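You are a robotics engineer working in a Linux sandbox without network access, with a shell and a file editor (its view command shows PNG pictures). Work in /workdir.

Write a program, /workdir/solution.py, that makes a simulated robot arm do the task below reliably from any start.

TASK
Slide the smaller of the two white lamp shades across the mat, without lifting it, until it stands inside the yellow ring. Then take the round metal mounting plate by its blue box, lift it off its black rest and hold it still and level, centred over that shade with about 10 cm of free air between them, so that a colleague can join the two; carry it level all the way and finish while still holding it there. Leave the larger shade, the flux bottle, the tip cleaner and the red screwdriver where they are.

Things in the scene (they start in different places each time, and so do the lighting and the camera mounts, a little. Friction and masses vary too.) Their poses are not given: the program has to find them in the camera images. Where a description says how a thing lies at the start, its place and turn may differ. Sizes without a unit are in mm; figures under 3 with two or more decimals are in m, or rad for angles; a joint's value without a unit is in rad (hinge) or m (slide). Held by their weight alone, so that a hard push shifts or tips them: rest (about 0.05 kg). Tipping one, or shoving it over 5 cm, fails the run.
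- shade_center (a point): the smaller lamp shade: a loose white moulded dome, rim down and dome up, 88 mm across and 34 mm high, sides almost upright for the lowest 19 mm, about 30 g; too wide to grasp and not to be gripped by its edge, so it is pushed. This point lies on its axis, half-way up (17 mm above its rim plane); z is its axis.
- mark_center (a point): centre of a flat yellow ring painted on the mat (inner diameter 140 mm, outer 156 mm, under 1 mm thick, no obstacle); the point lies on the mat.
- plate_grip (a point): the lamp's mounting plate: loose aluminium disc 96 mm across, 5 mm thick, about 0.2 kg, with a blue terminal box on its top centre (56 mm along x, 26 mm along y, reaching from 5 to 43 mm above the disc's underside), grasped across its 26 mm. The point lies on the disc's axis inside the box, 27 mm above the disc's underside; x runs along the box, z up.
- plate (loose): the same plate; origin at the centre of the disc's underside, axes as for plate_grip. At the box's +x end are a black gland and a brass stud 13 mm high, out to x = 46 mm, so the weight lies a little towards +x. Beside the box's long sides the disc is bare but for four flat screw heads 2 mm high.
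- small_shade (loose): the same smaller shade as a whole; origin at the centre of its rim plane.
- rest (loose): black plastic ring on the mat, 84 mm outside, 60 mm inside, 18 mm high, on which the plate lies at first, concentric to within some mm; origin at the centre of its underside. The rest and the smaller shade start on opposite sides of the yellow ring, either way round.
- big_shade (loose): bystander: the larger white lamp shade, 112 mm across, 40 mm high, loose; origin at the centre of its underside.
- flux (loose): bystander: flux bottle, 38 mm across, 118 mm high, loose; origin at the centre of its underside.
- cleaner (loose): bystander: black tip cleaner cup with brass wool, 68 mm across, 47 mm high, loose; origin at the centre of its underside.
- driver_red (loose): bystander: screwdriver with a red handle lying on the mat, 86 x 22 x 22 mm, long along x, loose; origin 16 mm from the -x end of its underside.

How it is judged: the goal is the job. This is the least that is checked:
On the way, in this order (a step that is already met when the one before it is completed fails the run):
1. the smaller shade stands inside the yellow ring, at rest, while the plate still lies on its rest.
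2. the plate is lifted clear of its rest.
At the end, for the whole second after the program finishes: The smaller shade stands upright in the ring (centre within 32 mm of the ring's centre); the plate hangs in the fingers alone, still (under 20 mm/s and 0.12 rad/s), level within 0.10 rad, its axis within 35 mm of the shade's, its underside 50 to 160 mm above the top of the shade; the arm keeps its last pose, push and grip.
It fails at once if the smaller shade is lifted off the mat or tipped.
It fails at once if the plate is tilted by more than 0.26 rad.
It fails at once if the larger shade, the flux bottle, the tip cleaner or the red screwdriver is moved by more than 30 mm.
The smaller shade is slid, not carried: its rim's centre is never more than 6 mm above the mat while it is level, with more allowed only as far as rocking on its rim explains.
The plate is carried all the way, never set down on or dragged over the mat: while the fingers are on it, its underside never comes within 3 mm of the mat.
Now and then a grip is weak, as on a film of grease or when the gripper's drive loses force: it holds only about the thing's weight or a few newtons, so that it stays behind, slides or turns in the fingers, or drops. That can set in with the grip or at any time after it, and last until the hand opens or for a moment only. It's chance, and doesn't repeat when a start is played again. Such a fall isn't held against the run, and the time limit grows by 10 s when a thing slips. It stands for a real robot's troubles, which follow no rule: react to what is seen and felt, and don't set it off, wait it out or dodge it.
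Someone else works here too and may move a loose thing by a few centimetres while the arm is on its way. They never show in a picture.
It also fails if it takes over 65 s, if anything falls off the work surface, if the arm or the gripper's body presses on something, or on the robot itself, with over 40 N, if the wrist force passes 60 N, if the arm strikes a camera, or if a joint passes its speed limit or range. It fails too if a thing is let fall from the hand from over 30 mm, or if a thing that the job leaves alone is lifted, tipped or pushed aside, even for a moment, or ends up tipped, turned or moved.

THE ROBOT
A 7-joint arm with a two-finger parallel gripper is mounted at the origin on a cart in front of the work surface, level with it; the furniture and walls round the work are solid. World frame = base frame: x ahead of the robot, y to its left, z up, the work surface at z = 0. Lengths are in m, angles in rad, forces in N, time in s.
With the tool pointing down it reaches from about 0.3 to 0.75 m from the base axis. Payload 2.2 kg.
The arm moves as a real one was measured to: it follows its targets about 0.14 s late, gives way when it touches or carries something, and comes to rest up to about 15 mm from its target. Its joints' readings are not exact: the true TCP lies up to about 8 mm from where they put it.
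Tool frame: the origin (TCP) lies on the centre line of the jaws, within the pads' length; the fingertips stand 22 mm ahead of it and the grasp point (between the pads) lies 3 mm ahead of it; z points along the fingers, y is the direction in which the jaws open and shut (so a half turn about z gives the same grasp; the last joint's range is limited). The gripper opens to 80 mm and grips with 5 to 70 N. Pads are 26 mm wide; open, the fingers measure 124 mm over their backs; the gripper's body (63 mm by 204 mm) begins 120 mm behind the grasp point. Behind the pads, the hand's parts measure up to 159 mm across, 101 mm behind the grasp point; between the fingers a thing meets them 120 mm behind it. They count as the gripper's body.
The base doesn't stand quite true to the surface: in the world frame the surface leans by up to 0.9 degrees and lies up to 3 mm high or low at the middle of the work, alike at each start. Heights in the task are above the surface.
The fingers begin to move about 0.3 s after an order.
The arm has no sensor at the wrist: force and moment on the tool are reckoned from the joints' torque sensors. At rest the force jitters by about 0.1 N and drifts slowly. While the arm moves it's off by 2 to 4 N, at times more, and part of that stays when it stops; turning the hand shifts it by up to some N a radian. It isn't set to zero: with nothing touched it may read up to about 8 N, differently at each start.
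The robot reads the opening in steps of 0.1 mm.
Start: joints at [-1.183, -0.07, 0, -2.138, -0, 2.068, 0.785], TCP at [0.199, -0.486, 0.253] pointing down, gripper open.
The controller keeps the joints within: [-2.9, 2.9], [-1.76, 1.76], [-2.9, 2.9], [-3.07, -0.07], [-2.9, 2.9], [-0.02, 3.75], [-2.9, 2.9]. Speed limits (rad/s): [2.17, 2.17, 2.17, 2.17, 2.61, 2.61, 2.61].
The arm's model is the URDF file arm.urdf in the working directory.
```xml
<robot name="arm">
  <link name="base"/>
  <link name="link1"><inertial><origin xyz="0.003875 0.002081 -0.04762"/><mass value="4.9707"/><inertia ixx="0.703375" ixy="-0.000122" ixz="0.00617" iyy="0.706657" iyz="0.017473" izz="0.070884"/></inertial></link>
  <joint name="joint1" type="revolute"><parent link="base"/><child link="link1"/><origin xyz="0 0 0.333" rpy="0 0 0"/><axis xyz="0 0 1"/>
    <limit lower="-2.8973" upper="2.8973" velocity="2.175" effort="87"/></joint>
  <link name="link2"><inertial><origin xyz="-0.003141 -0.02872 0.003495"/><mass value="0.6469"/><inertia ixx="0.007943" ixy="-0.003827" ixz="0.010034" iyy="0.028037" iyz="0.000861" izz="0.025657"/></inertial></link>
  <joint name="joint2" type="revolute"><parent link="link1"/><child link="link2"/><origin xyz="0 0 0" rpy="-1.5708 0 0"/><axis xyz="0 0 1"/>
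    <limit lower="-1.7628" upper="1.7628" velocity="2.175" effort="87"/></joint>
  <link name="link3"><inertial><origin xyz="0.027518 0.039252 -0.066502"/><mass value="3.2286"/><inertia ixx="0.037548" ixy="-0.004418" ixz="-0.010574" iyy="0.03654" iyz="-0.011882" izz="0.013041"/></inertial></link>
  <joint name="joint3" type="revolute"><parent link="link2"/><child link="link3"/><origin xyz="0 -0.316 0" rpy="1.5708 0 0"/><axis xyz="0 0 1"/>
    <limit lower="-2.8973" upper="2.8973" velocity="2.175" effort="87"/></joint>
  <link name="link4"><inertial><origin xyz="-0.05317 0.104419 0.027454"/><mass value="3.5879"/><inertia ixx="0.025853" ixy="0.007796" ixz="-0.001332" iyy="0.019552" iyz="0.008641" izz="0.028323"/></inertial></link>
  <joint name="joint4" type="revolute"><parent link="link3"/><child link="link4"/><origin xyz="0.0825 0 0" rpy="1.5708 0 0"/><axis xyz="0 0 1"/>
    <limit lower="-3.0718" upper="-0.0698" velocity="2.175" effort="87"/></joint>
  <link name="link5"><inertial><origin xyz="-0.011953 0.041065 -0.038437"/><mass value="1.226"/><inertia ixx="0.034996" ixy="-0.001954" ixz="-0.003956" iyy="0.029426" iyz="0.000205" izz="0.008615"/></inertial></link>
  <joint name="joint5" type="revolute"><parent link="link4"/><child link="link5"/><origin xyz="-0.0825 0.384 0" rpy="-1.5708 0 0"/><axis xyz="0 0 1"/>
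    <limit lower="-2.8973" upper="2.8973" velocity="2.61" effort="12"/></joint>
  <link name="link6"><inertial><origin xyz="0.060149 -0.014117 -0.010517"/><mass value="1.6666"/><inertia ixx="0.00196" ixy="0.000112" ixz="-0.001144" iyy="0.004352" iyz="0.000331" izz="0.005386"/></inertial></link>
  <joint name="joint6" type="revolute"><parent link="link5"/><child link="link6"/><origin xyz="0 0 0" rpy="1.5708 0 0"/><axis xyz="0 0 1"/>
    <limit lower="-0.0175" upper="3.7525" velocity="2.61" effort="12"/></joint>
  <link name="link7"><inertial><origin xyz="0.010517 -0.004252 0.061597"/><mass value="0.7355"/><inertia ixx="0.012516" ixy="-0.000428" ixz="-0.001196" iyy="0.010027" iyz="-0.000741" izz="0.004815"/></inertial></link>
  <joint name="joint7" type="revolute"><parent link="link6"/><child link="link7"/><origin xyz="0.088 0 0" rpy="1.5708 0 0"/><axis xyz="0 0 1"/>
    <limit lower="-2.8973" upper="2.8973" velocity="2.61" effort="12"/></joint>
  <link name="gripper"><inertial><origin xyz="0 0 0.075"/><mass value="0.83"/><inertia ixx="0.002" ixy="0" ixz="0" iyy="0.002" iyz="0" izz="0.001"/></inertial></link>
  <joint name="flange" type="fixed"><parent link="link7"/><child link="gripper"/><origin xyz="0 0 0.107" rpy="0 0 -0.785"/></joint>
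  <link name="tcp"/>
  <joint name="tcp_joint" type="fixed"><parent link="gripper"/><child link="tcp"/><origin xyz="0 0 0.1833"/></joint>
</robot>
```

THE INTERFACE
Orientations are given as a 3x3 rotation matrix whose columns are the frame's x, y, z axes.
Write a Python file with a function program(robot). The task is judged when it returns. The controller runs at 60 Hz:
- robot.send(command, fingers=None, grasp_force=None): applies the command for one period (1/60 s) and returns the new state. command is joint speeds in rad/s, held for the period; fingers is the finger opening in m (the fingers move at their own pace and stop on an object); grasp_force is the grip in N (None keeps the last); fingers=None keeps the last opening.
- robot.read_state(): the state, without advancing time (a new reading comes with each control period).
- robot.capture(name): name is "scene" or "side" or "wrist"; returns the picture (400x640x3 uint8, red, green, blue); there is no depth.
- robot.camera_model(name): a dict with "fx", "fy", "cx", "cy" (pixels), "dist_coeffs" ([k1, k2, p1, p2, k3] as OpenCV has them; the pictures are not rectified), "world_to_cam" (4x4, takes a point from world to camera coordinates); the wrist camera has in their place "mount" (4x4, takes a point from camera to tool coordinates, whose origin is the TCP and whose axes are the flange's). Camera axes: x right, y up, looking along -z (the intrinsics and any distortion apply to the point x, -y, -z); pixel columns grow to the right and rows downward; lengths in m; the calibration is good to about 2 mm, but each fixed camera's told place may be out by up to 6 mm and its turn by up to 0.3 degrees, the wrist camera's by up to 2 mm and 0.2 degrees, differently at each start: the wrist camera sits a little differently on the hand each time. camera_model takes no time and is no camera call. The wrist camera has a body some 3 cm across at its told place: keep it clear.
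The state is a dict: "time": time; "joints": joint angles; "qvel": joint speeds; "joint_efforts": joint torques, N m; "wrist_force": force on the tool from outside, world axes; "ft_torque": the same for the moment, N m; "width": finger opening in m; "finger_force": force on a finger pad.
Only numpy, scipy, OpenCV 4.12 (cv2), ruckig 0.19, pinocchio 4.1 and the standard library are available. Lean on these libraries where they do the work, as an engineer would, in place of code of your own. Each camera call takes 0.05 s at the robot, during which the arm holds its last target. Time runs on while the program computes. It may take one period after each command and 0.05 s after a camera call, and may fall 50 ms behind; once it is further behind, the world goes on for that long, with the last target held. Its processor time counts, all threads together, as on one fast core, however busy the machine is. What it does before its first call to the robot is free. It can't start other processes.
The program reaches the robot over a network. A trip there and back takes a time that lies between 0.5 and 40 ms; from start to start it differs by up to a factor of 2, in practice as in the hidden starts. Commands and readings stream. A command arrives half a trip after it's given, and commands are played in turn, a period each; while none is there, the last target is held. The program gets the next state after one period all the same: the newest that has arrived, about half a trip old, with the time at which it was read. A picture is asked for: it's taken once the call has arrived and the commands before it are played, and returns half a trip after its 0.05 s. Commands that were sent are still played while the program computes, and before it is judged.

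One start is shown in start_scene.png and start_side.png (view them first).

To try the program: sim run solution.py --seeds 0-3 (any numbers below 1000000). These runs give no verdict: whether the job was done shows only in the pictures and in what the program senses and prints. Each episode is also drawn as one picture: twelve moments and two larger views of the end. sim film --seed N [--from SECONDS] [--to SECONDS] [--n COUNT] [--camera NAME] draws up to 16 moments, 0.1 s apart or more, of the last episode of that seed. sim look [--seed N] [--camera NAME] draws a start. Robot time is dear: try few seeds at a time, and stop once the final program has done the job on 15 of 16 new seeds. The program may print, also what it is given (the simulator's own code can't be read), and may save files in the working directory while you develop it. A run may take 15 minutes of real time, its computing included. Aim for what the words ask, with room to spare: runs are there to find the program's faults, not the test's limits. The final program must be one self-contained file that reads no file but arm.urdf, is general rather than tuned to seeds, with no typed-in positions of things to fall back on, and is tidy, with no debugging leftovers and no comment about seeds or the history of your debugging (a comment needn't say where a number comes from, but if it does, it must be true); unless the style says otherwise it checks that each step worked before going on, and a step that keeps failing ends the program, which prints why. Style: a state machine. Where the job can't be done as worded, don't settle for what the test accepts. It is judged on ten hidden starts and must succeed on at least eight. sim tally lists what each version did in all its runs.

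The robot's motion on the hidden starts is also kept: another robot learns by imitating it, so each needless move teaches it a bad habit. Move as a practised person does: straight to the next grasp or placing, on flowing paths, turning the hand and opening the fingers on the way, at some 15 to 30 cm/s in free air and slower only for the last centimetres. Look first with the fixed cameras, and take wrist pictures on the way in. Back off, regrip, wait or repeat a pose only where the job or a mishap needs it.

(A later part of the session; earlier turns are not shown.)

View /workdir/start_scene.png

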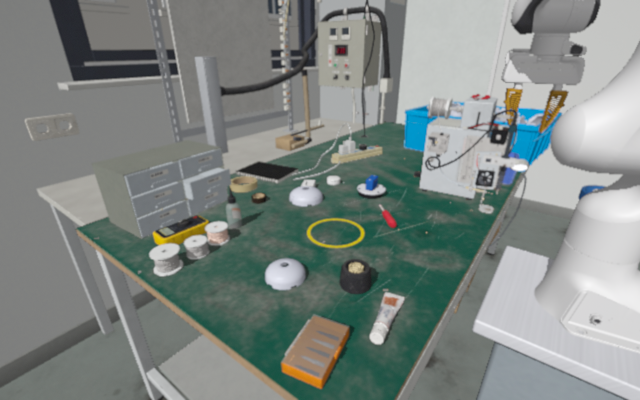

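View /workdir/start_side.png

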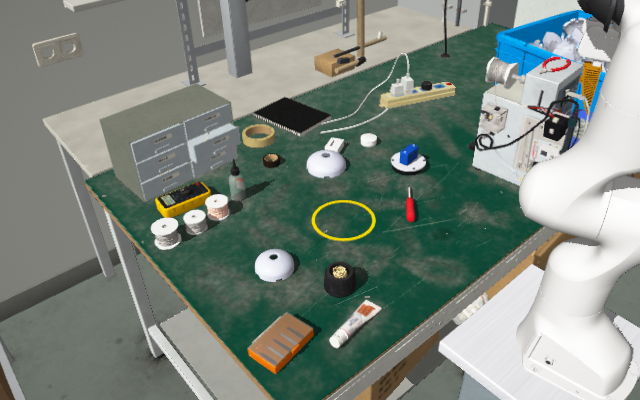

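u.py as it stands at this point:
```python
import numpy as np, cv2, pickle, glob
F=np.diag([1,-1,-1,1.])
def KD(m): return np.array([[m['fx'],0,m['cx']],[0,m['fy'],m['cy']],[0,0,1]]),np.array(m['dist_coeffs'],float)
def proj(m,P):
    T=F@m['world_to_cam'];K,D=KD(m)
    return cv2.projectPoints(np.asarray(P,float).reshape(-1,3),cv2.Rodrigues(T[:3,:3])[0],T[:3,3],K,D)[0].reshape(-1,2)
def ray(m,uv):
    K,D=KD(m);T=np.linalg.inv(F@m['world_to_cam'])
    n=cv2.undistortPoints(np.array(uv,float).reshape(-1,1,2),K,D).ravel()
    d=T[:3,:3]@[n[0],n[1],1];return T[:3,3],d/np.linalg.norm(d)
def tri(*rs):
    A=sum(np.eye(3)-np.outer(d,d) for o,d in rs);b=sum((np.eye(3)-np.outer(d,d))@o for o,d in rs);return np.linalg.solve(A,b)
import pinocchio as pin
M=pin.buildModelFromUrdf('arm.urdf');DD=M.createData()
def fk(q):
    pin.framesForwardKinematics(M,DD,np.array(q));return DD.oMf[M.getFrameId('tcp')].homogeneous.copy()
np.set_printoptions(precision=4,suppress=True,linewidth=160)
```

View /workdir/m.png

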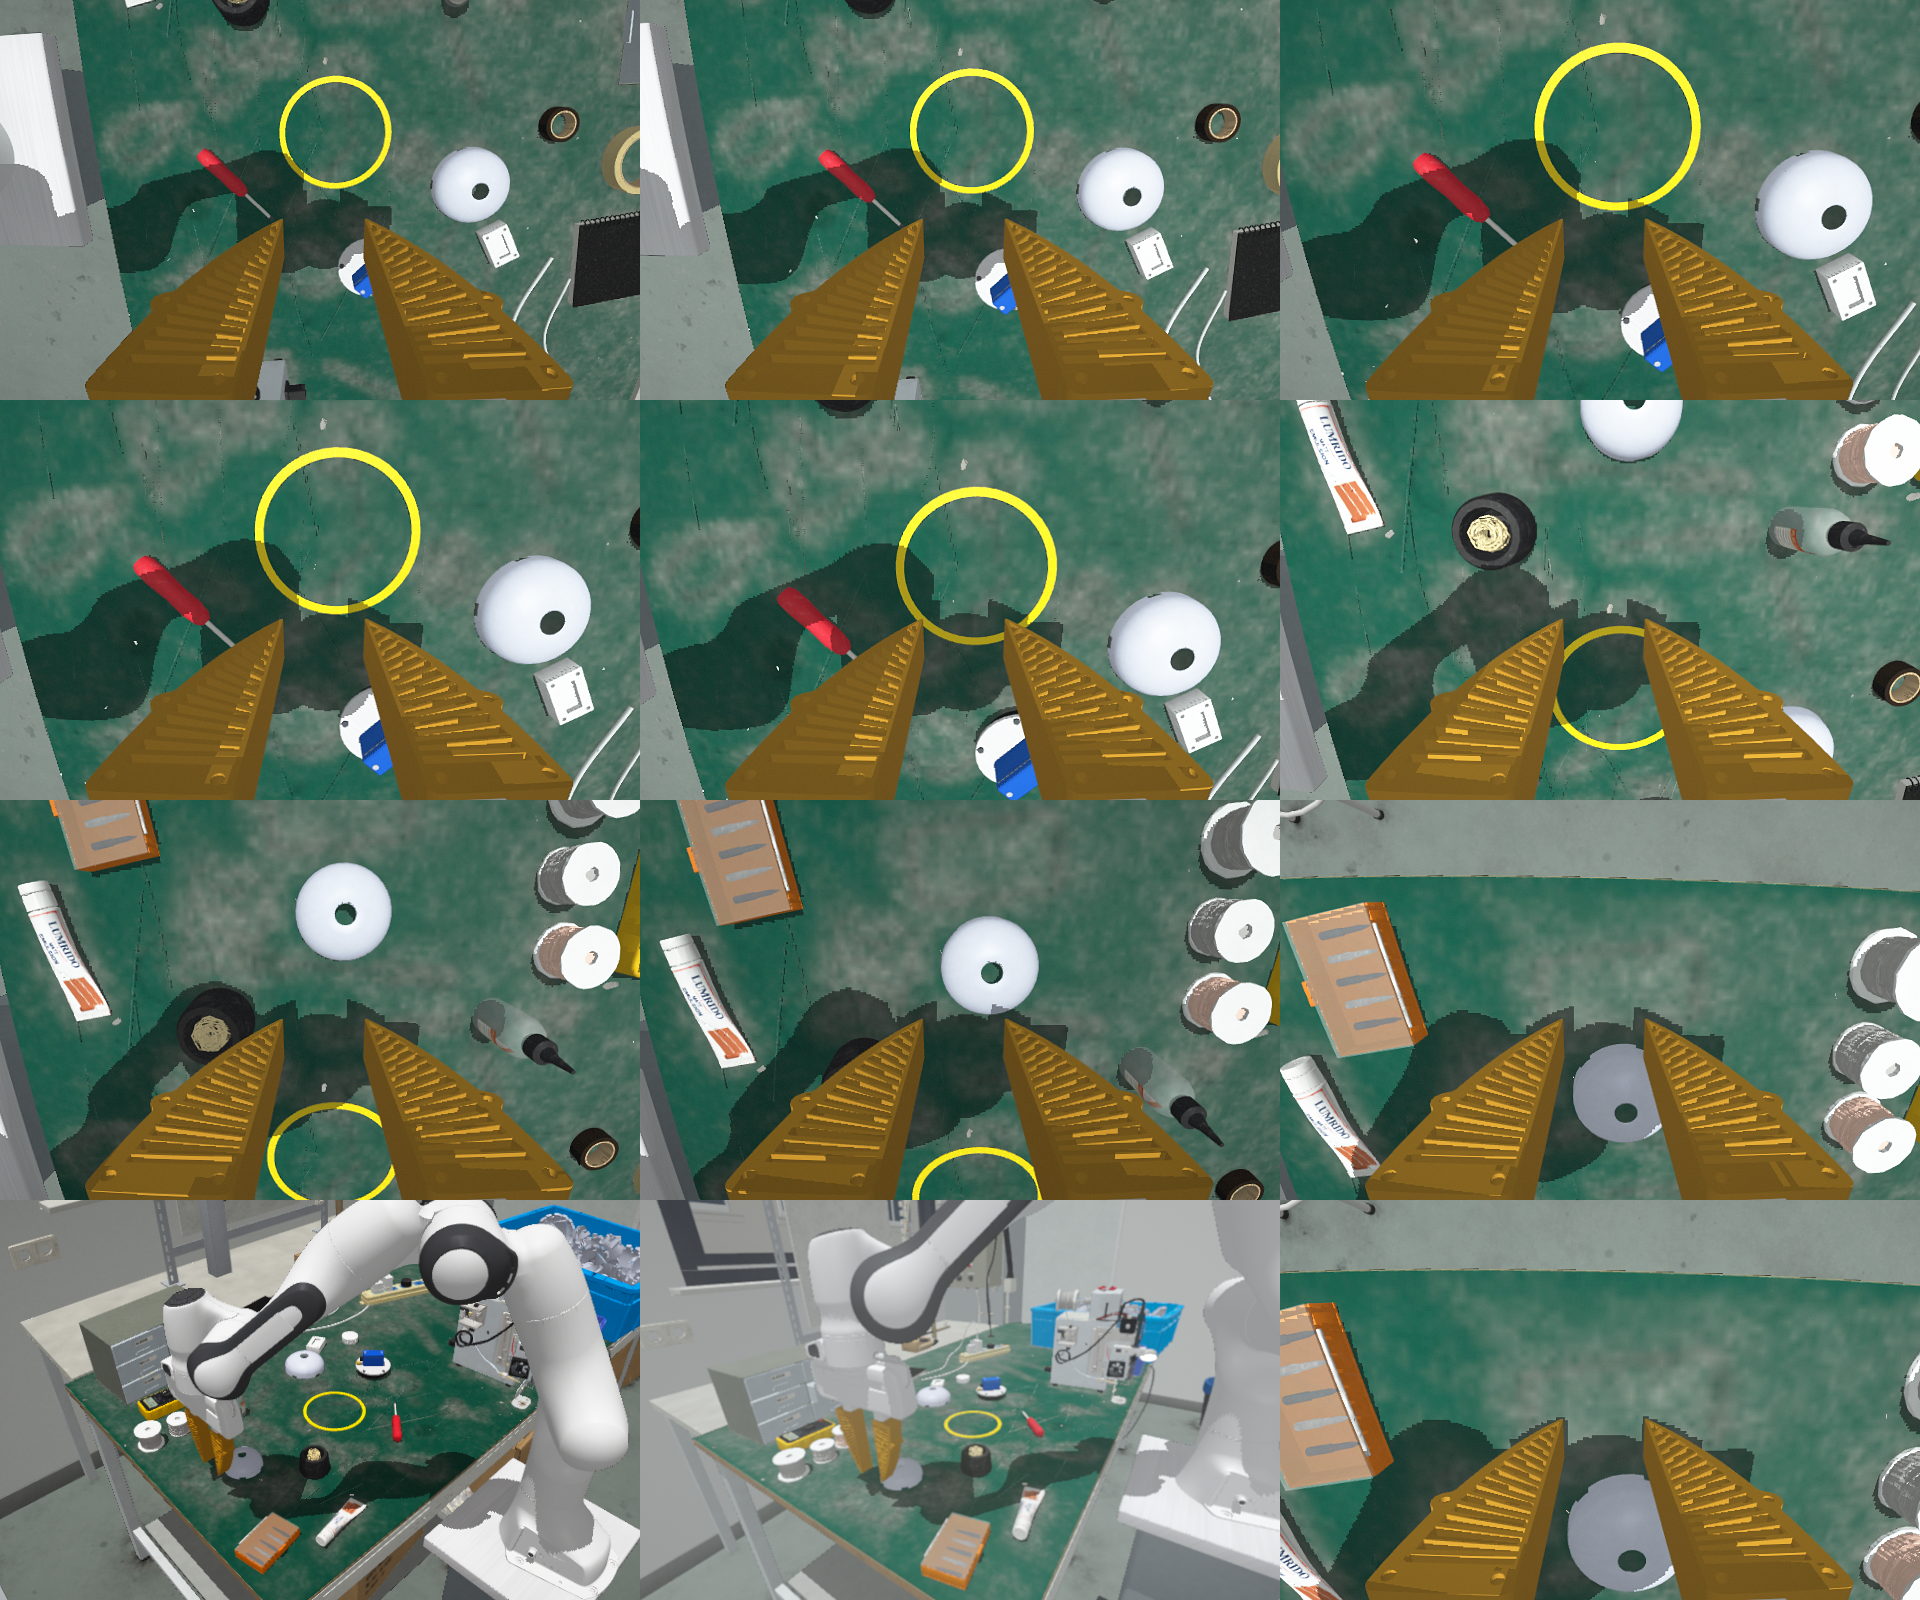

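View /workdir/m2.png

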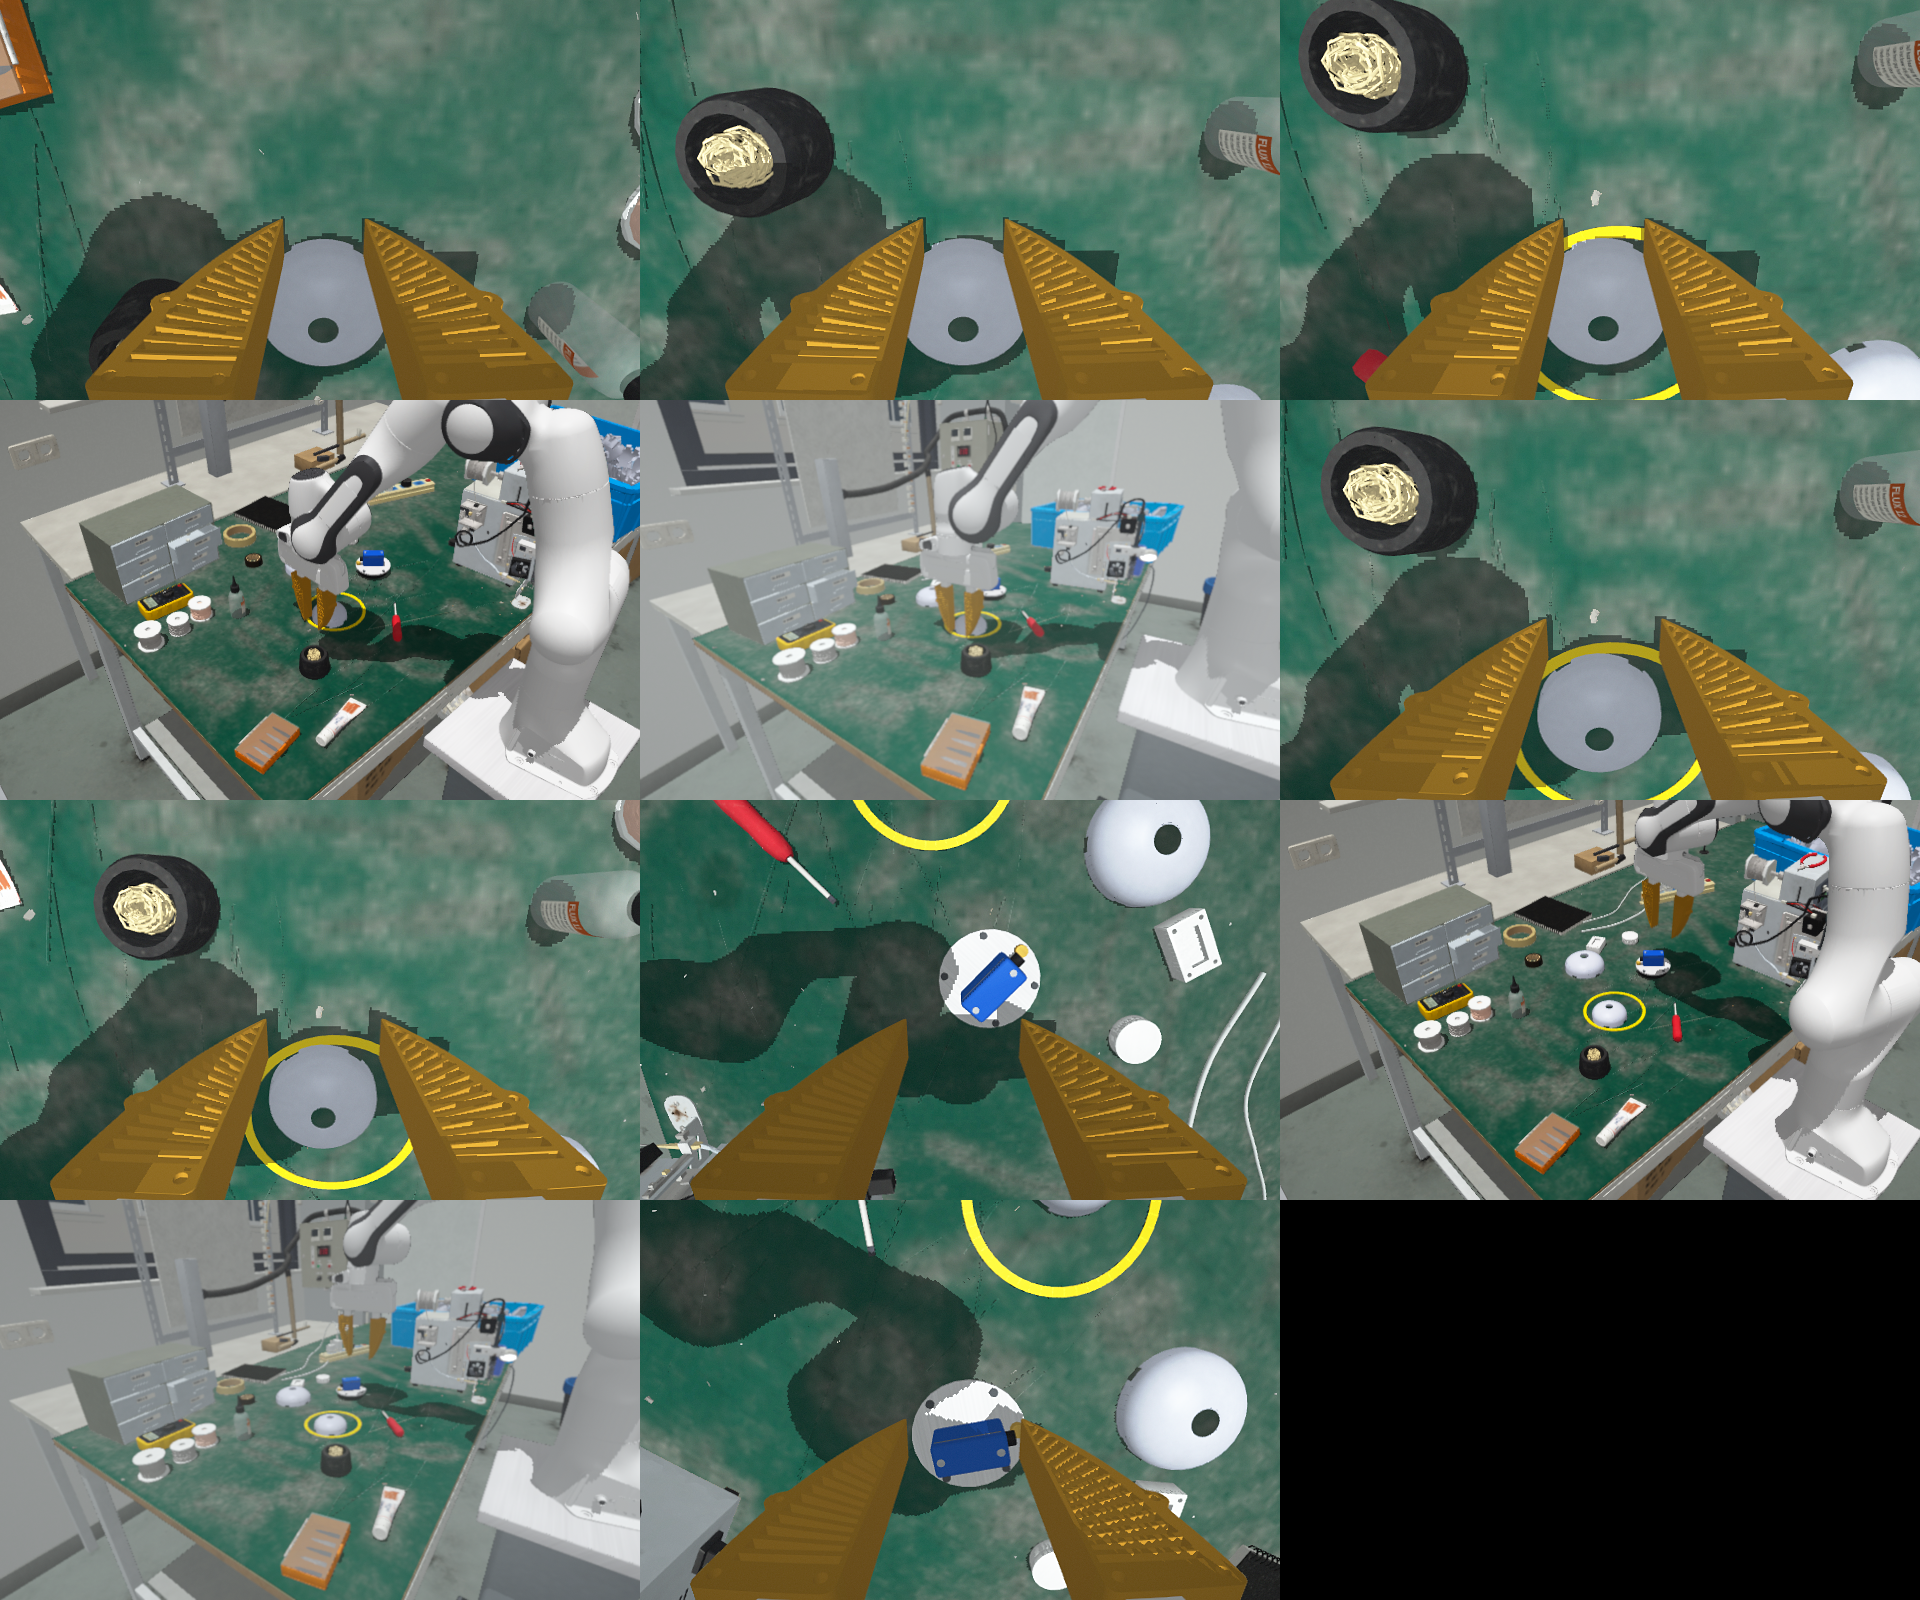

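```bash
cd /workdir; cat > reg.py <<'E'
from u import *
d=pickle.load(open('d/p_1799216029163476035.pkl','rb'))
out={}
xs=np.linspace(1.0,0.2,320);ys=np.linspace(.47,-.53,400)
X,Y=np.meshgrid(xs,ys,indexing='ij');P=np.c_[X.ravel(),Y.ravel(),0*X.ravel()]
sift=cv2.SIFT_create(contrastThreshold=.004)
def feats(im): return sift.detectAndCompute(cv2.resize(im[...,0],None,fx=2,fy=2,interpolation=2),None)
for n in('side','scene'):
    m=d[n+'_m'];K,D=KD(m);k0,d0=feats(d[n]);W=[];keep=[]
    for i,k in enumerate(k0):
        uv=(np.array(k.pt)+.5)/2-.5;o,r=ray(m,uv);p=o-r*o[2]/r[2];c=d[n][int(uv[1]),int(uv[0])].astype(int)
        if .19<p[0]<1.05 and -1<p[1]<.48 and c[1]>c[0] and c[1]>c[2]:keep.append(i);W.append(p)
    W=np.array(W);d0=d0[keep]
    for s in range(60):
        im=cv2.imread(f'L/{n}_{s}.png')[...,::-1].copy();k1,d1=feats(im)
        g=[a for a,b in cv2.BFMatcher().knnMatch(d0,d1,k=2) if a.distance<.8*b.distance]
        T=F@m['world_to_cam']
        ok,r,t,inl=cv2.solvePnPRansac(W[[a.queryIdx for a in g]],(np.array([k1[a.trainIdx].pt for a in g])+.5)/2-.5,K,D,cv2.Rodrigues(T[:3,:3])[0],T[:3,3].copy().reshape(3,1),True,1000,1.0)
        T=np.eye(4);T[:3,:3]=cv2.Rodrigues(r)[0];T[:3,3]=t.ravel()
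        out.setdefault(s,{})[n]=(im,dict(m,world_to_cam=F@T))
        if s<6 or len(inl)<30: print(n,s,len(inl),np.linalg.inv(T)[:3,3])
pickle.dump(out,open('d/looks.pkl','wb'))
print(np.linalg.inv(pickle.load(open('d/p_1799216029085261340.pkl','rb'))['side_m']['world_to_cam'])[:3,3])
E
python3 reg.py; python3 -c "
from u import *
d=pickle.load(open('d/survey.pkl','rb'))['pics']
z=lambda i,x,y,r:cv2.resize(d[i][1][y-r:y+r,x-r:x+r,::-1],(500,500),interpolation=0)
cv2.imwrite('m.png',np.vstack([np.hstack([z(20,330,213,30),z(21,330,222,25),z(20,373,163,30)]),np.hstack([z(19,350,180,70),z(22,330,232,70),z(22,542,208,80)])]))
for i,x,y in[(14,322,280),(14,322,330),(14,170,200),(14,400,100),(14,100,300),(14,200,330),(14,330,232),(18,330,240),(22,330,245),(22,330,225),(22,290,225),(19,355,195),(6,300,110)]:print(i,x,y,d[i][1][y,x])
im=[cv2.imread(f'L/scene_{i}.png')[140:340,160:480] for i in range(36)]
cv2.imwrite('m2.png',np.vstack([np.hstack(im[i:i+6]) for i in range(0,36,6)]))
"
```

View /workdir/m.png

View /workdir/m2.png

```text
side 0 3665 [-0.2107  0.7451  0.8543]
side 1 1830 [-0.1934  0.7521  0.8748]
side 2 1678 [-0.188   0.7441  0.8716]
side 3 1404 [-0.2113  0.7384  0.8658]
side 4 1631 [-0.2037  0.7566  0.8771]
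side 5 1510 [-0.1785  0.7433  0.858 ]
scene 0 1596 [0.1257 0.6758 0.4251]
scene 1 679 [0.1384 0.6936 0.4347]
scene 2 748 [0.1233 0.671  0.441 ]
scene 3 751 [0.1301 0.6817 0.4431]
scene 4 737 [0.1382 0.6949 0.4503]
scene 5 626 [0.1276 0.6996 0.4291]
[-0.193   0.75    0.8775]
14 322 280 [161 169 181]
14 322 330 [49 70 63]
14 170 200 [70 77 72]
14 400 100 [ 97 131 115]
14 100 300 [31 62 53]
14 200 330 [145 108  38]
14 330 232 [254 252  38]
18 330 240 [179 161  27]
22 330 245 [ 22  62 129]
22 330 225 [ 21  63 133]
22 290 225 [145 148 149]
19 355 195 [ 40 111 227]
6 300 110 [203 211 224]
```

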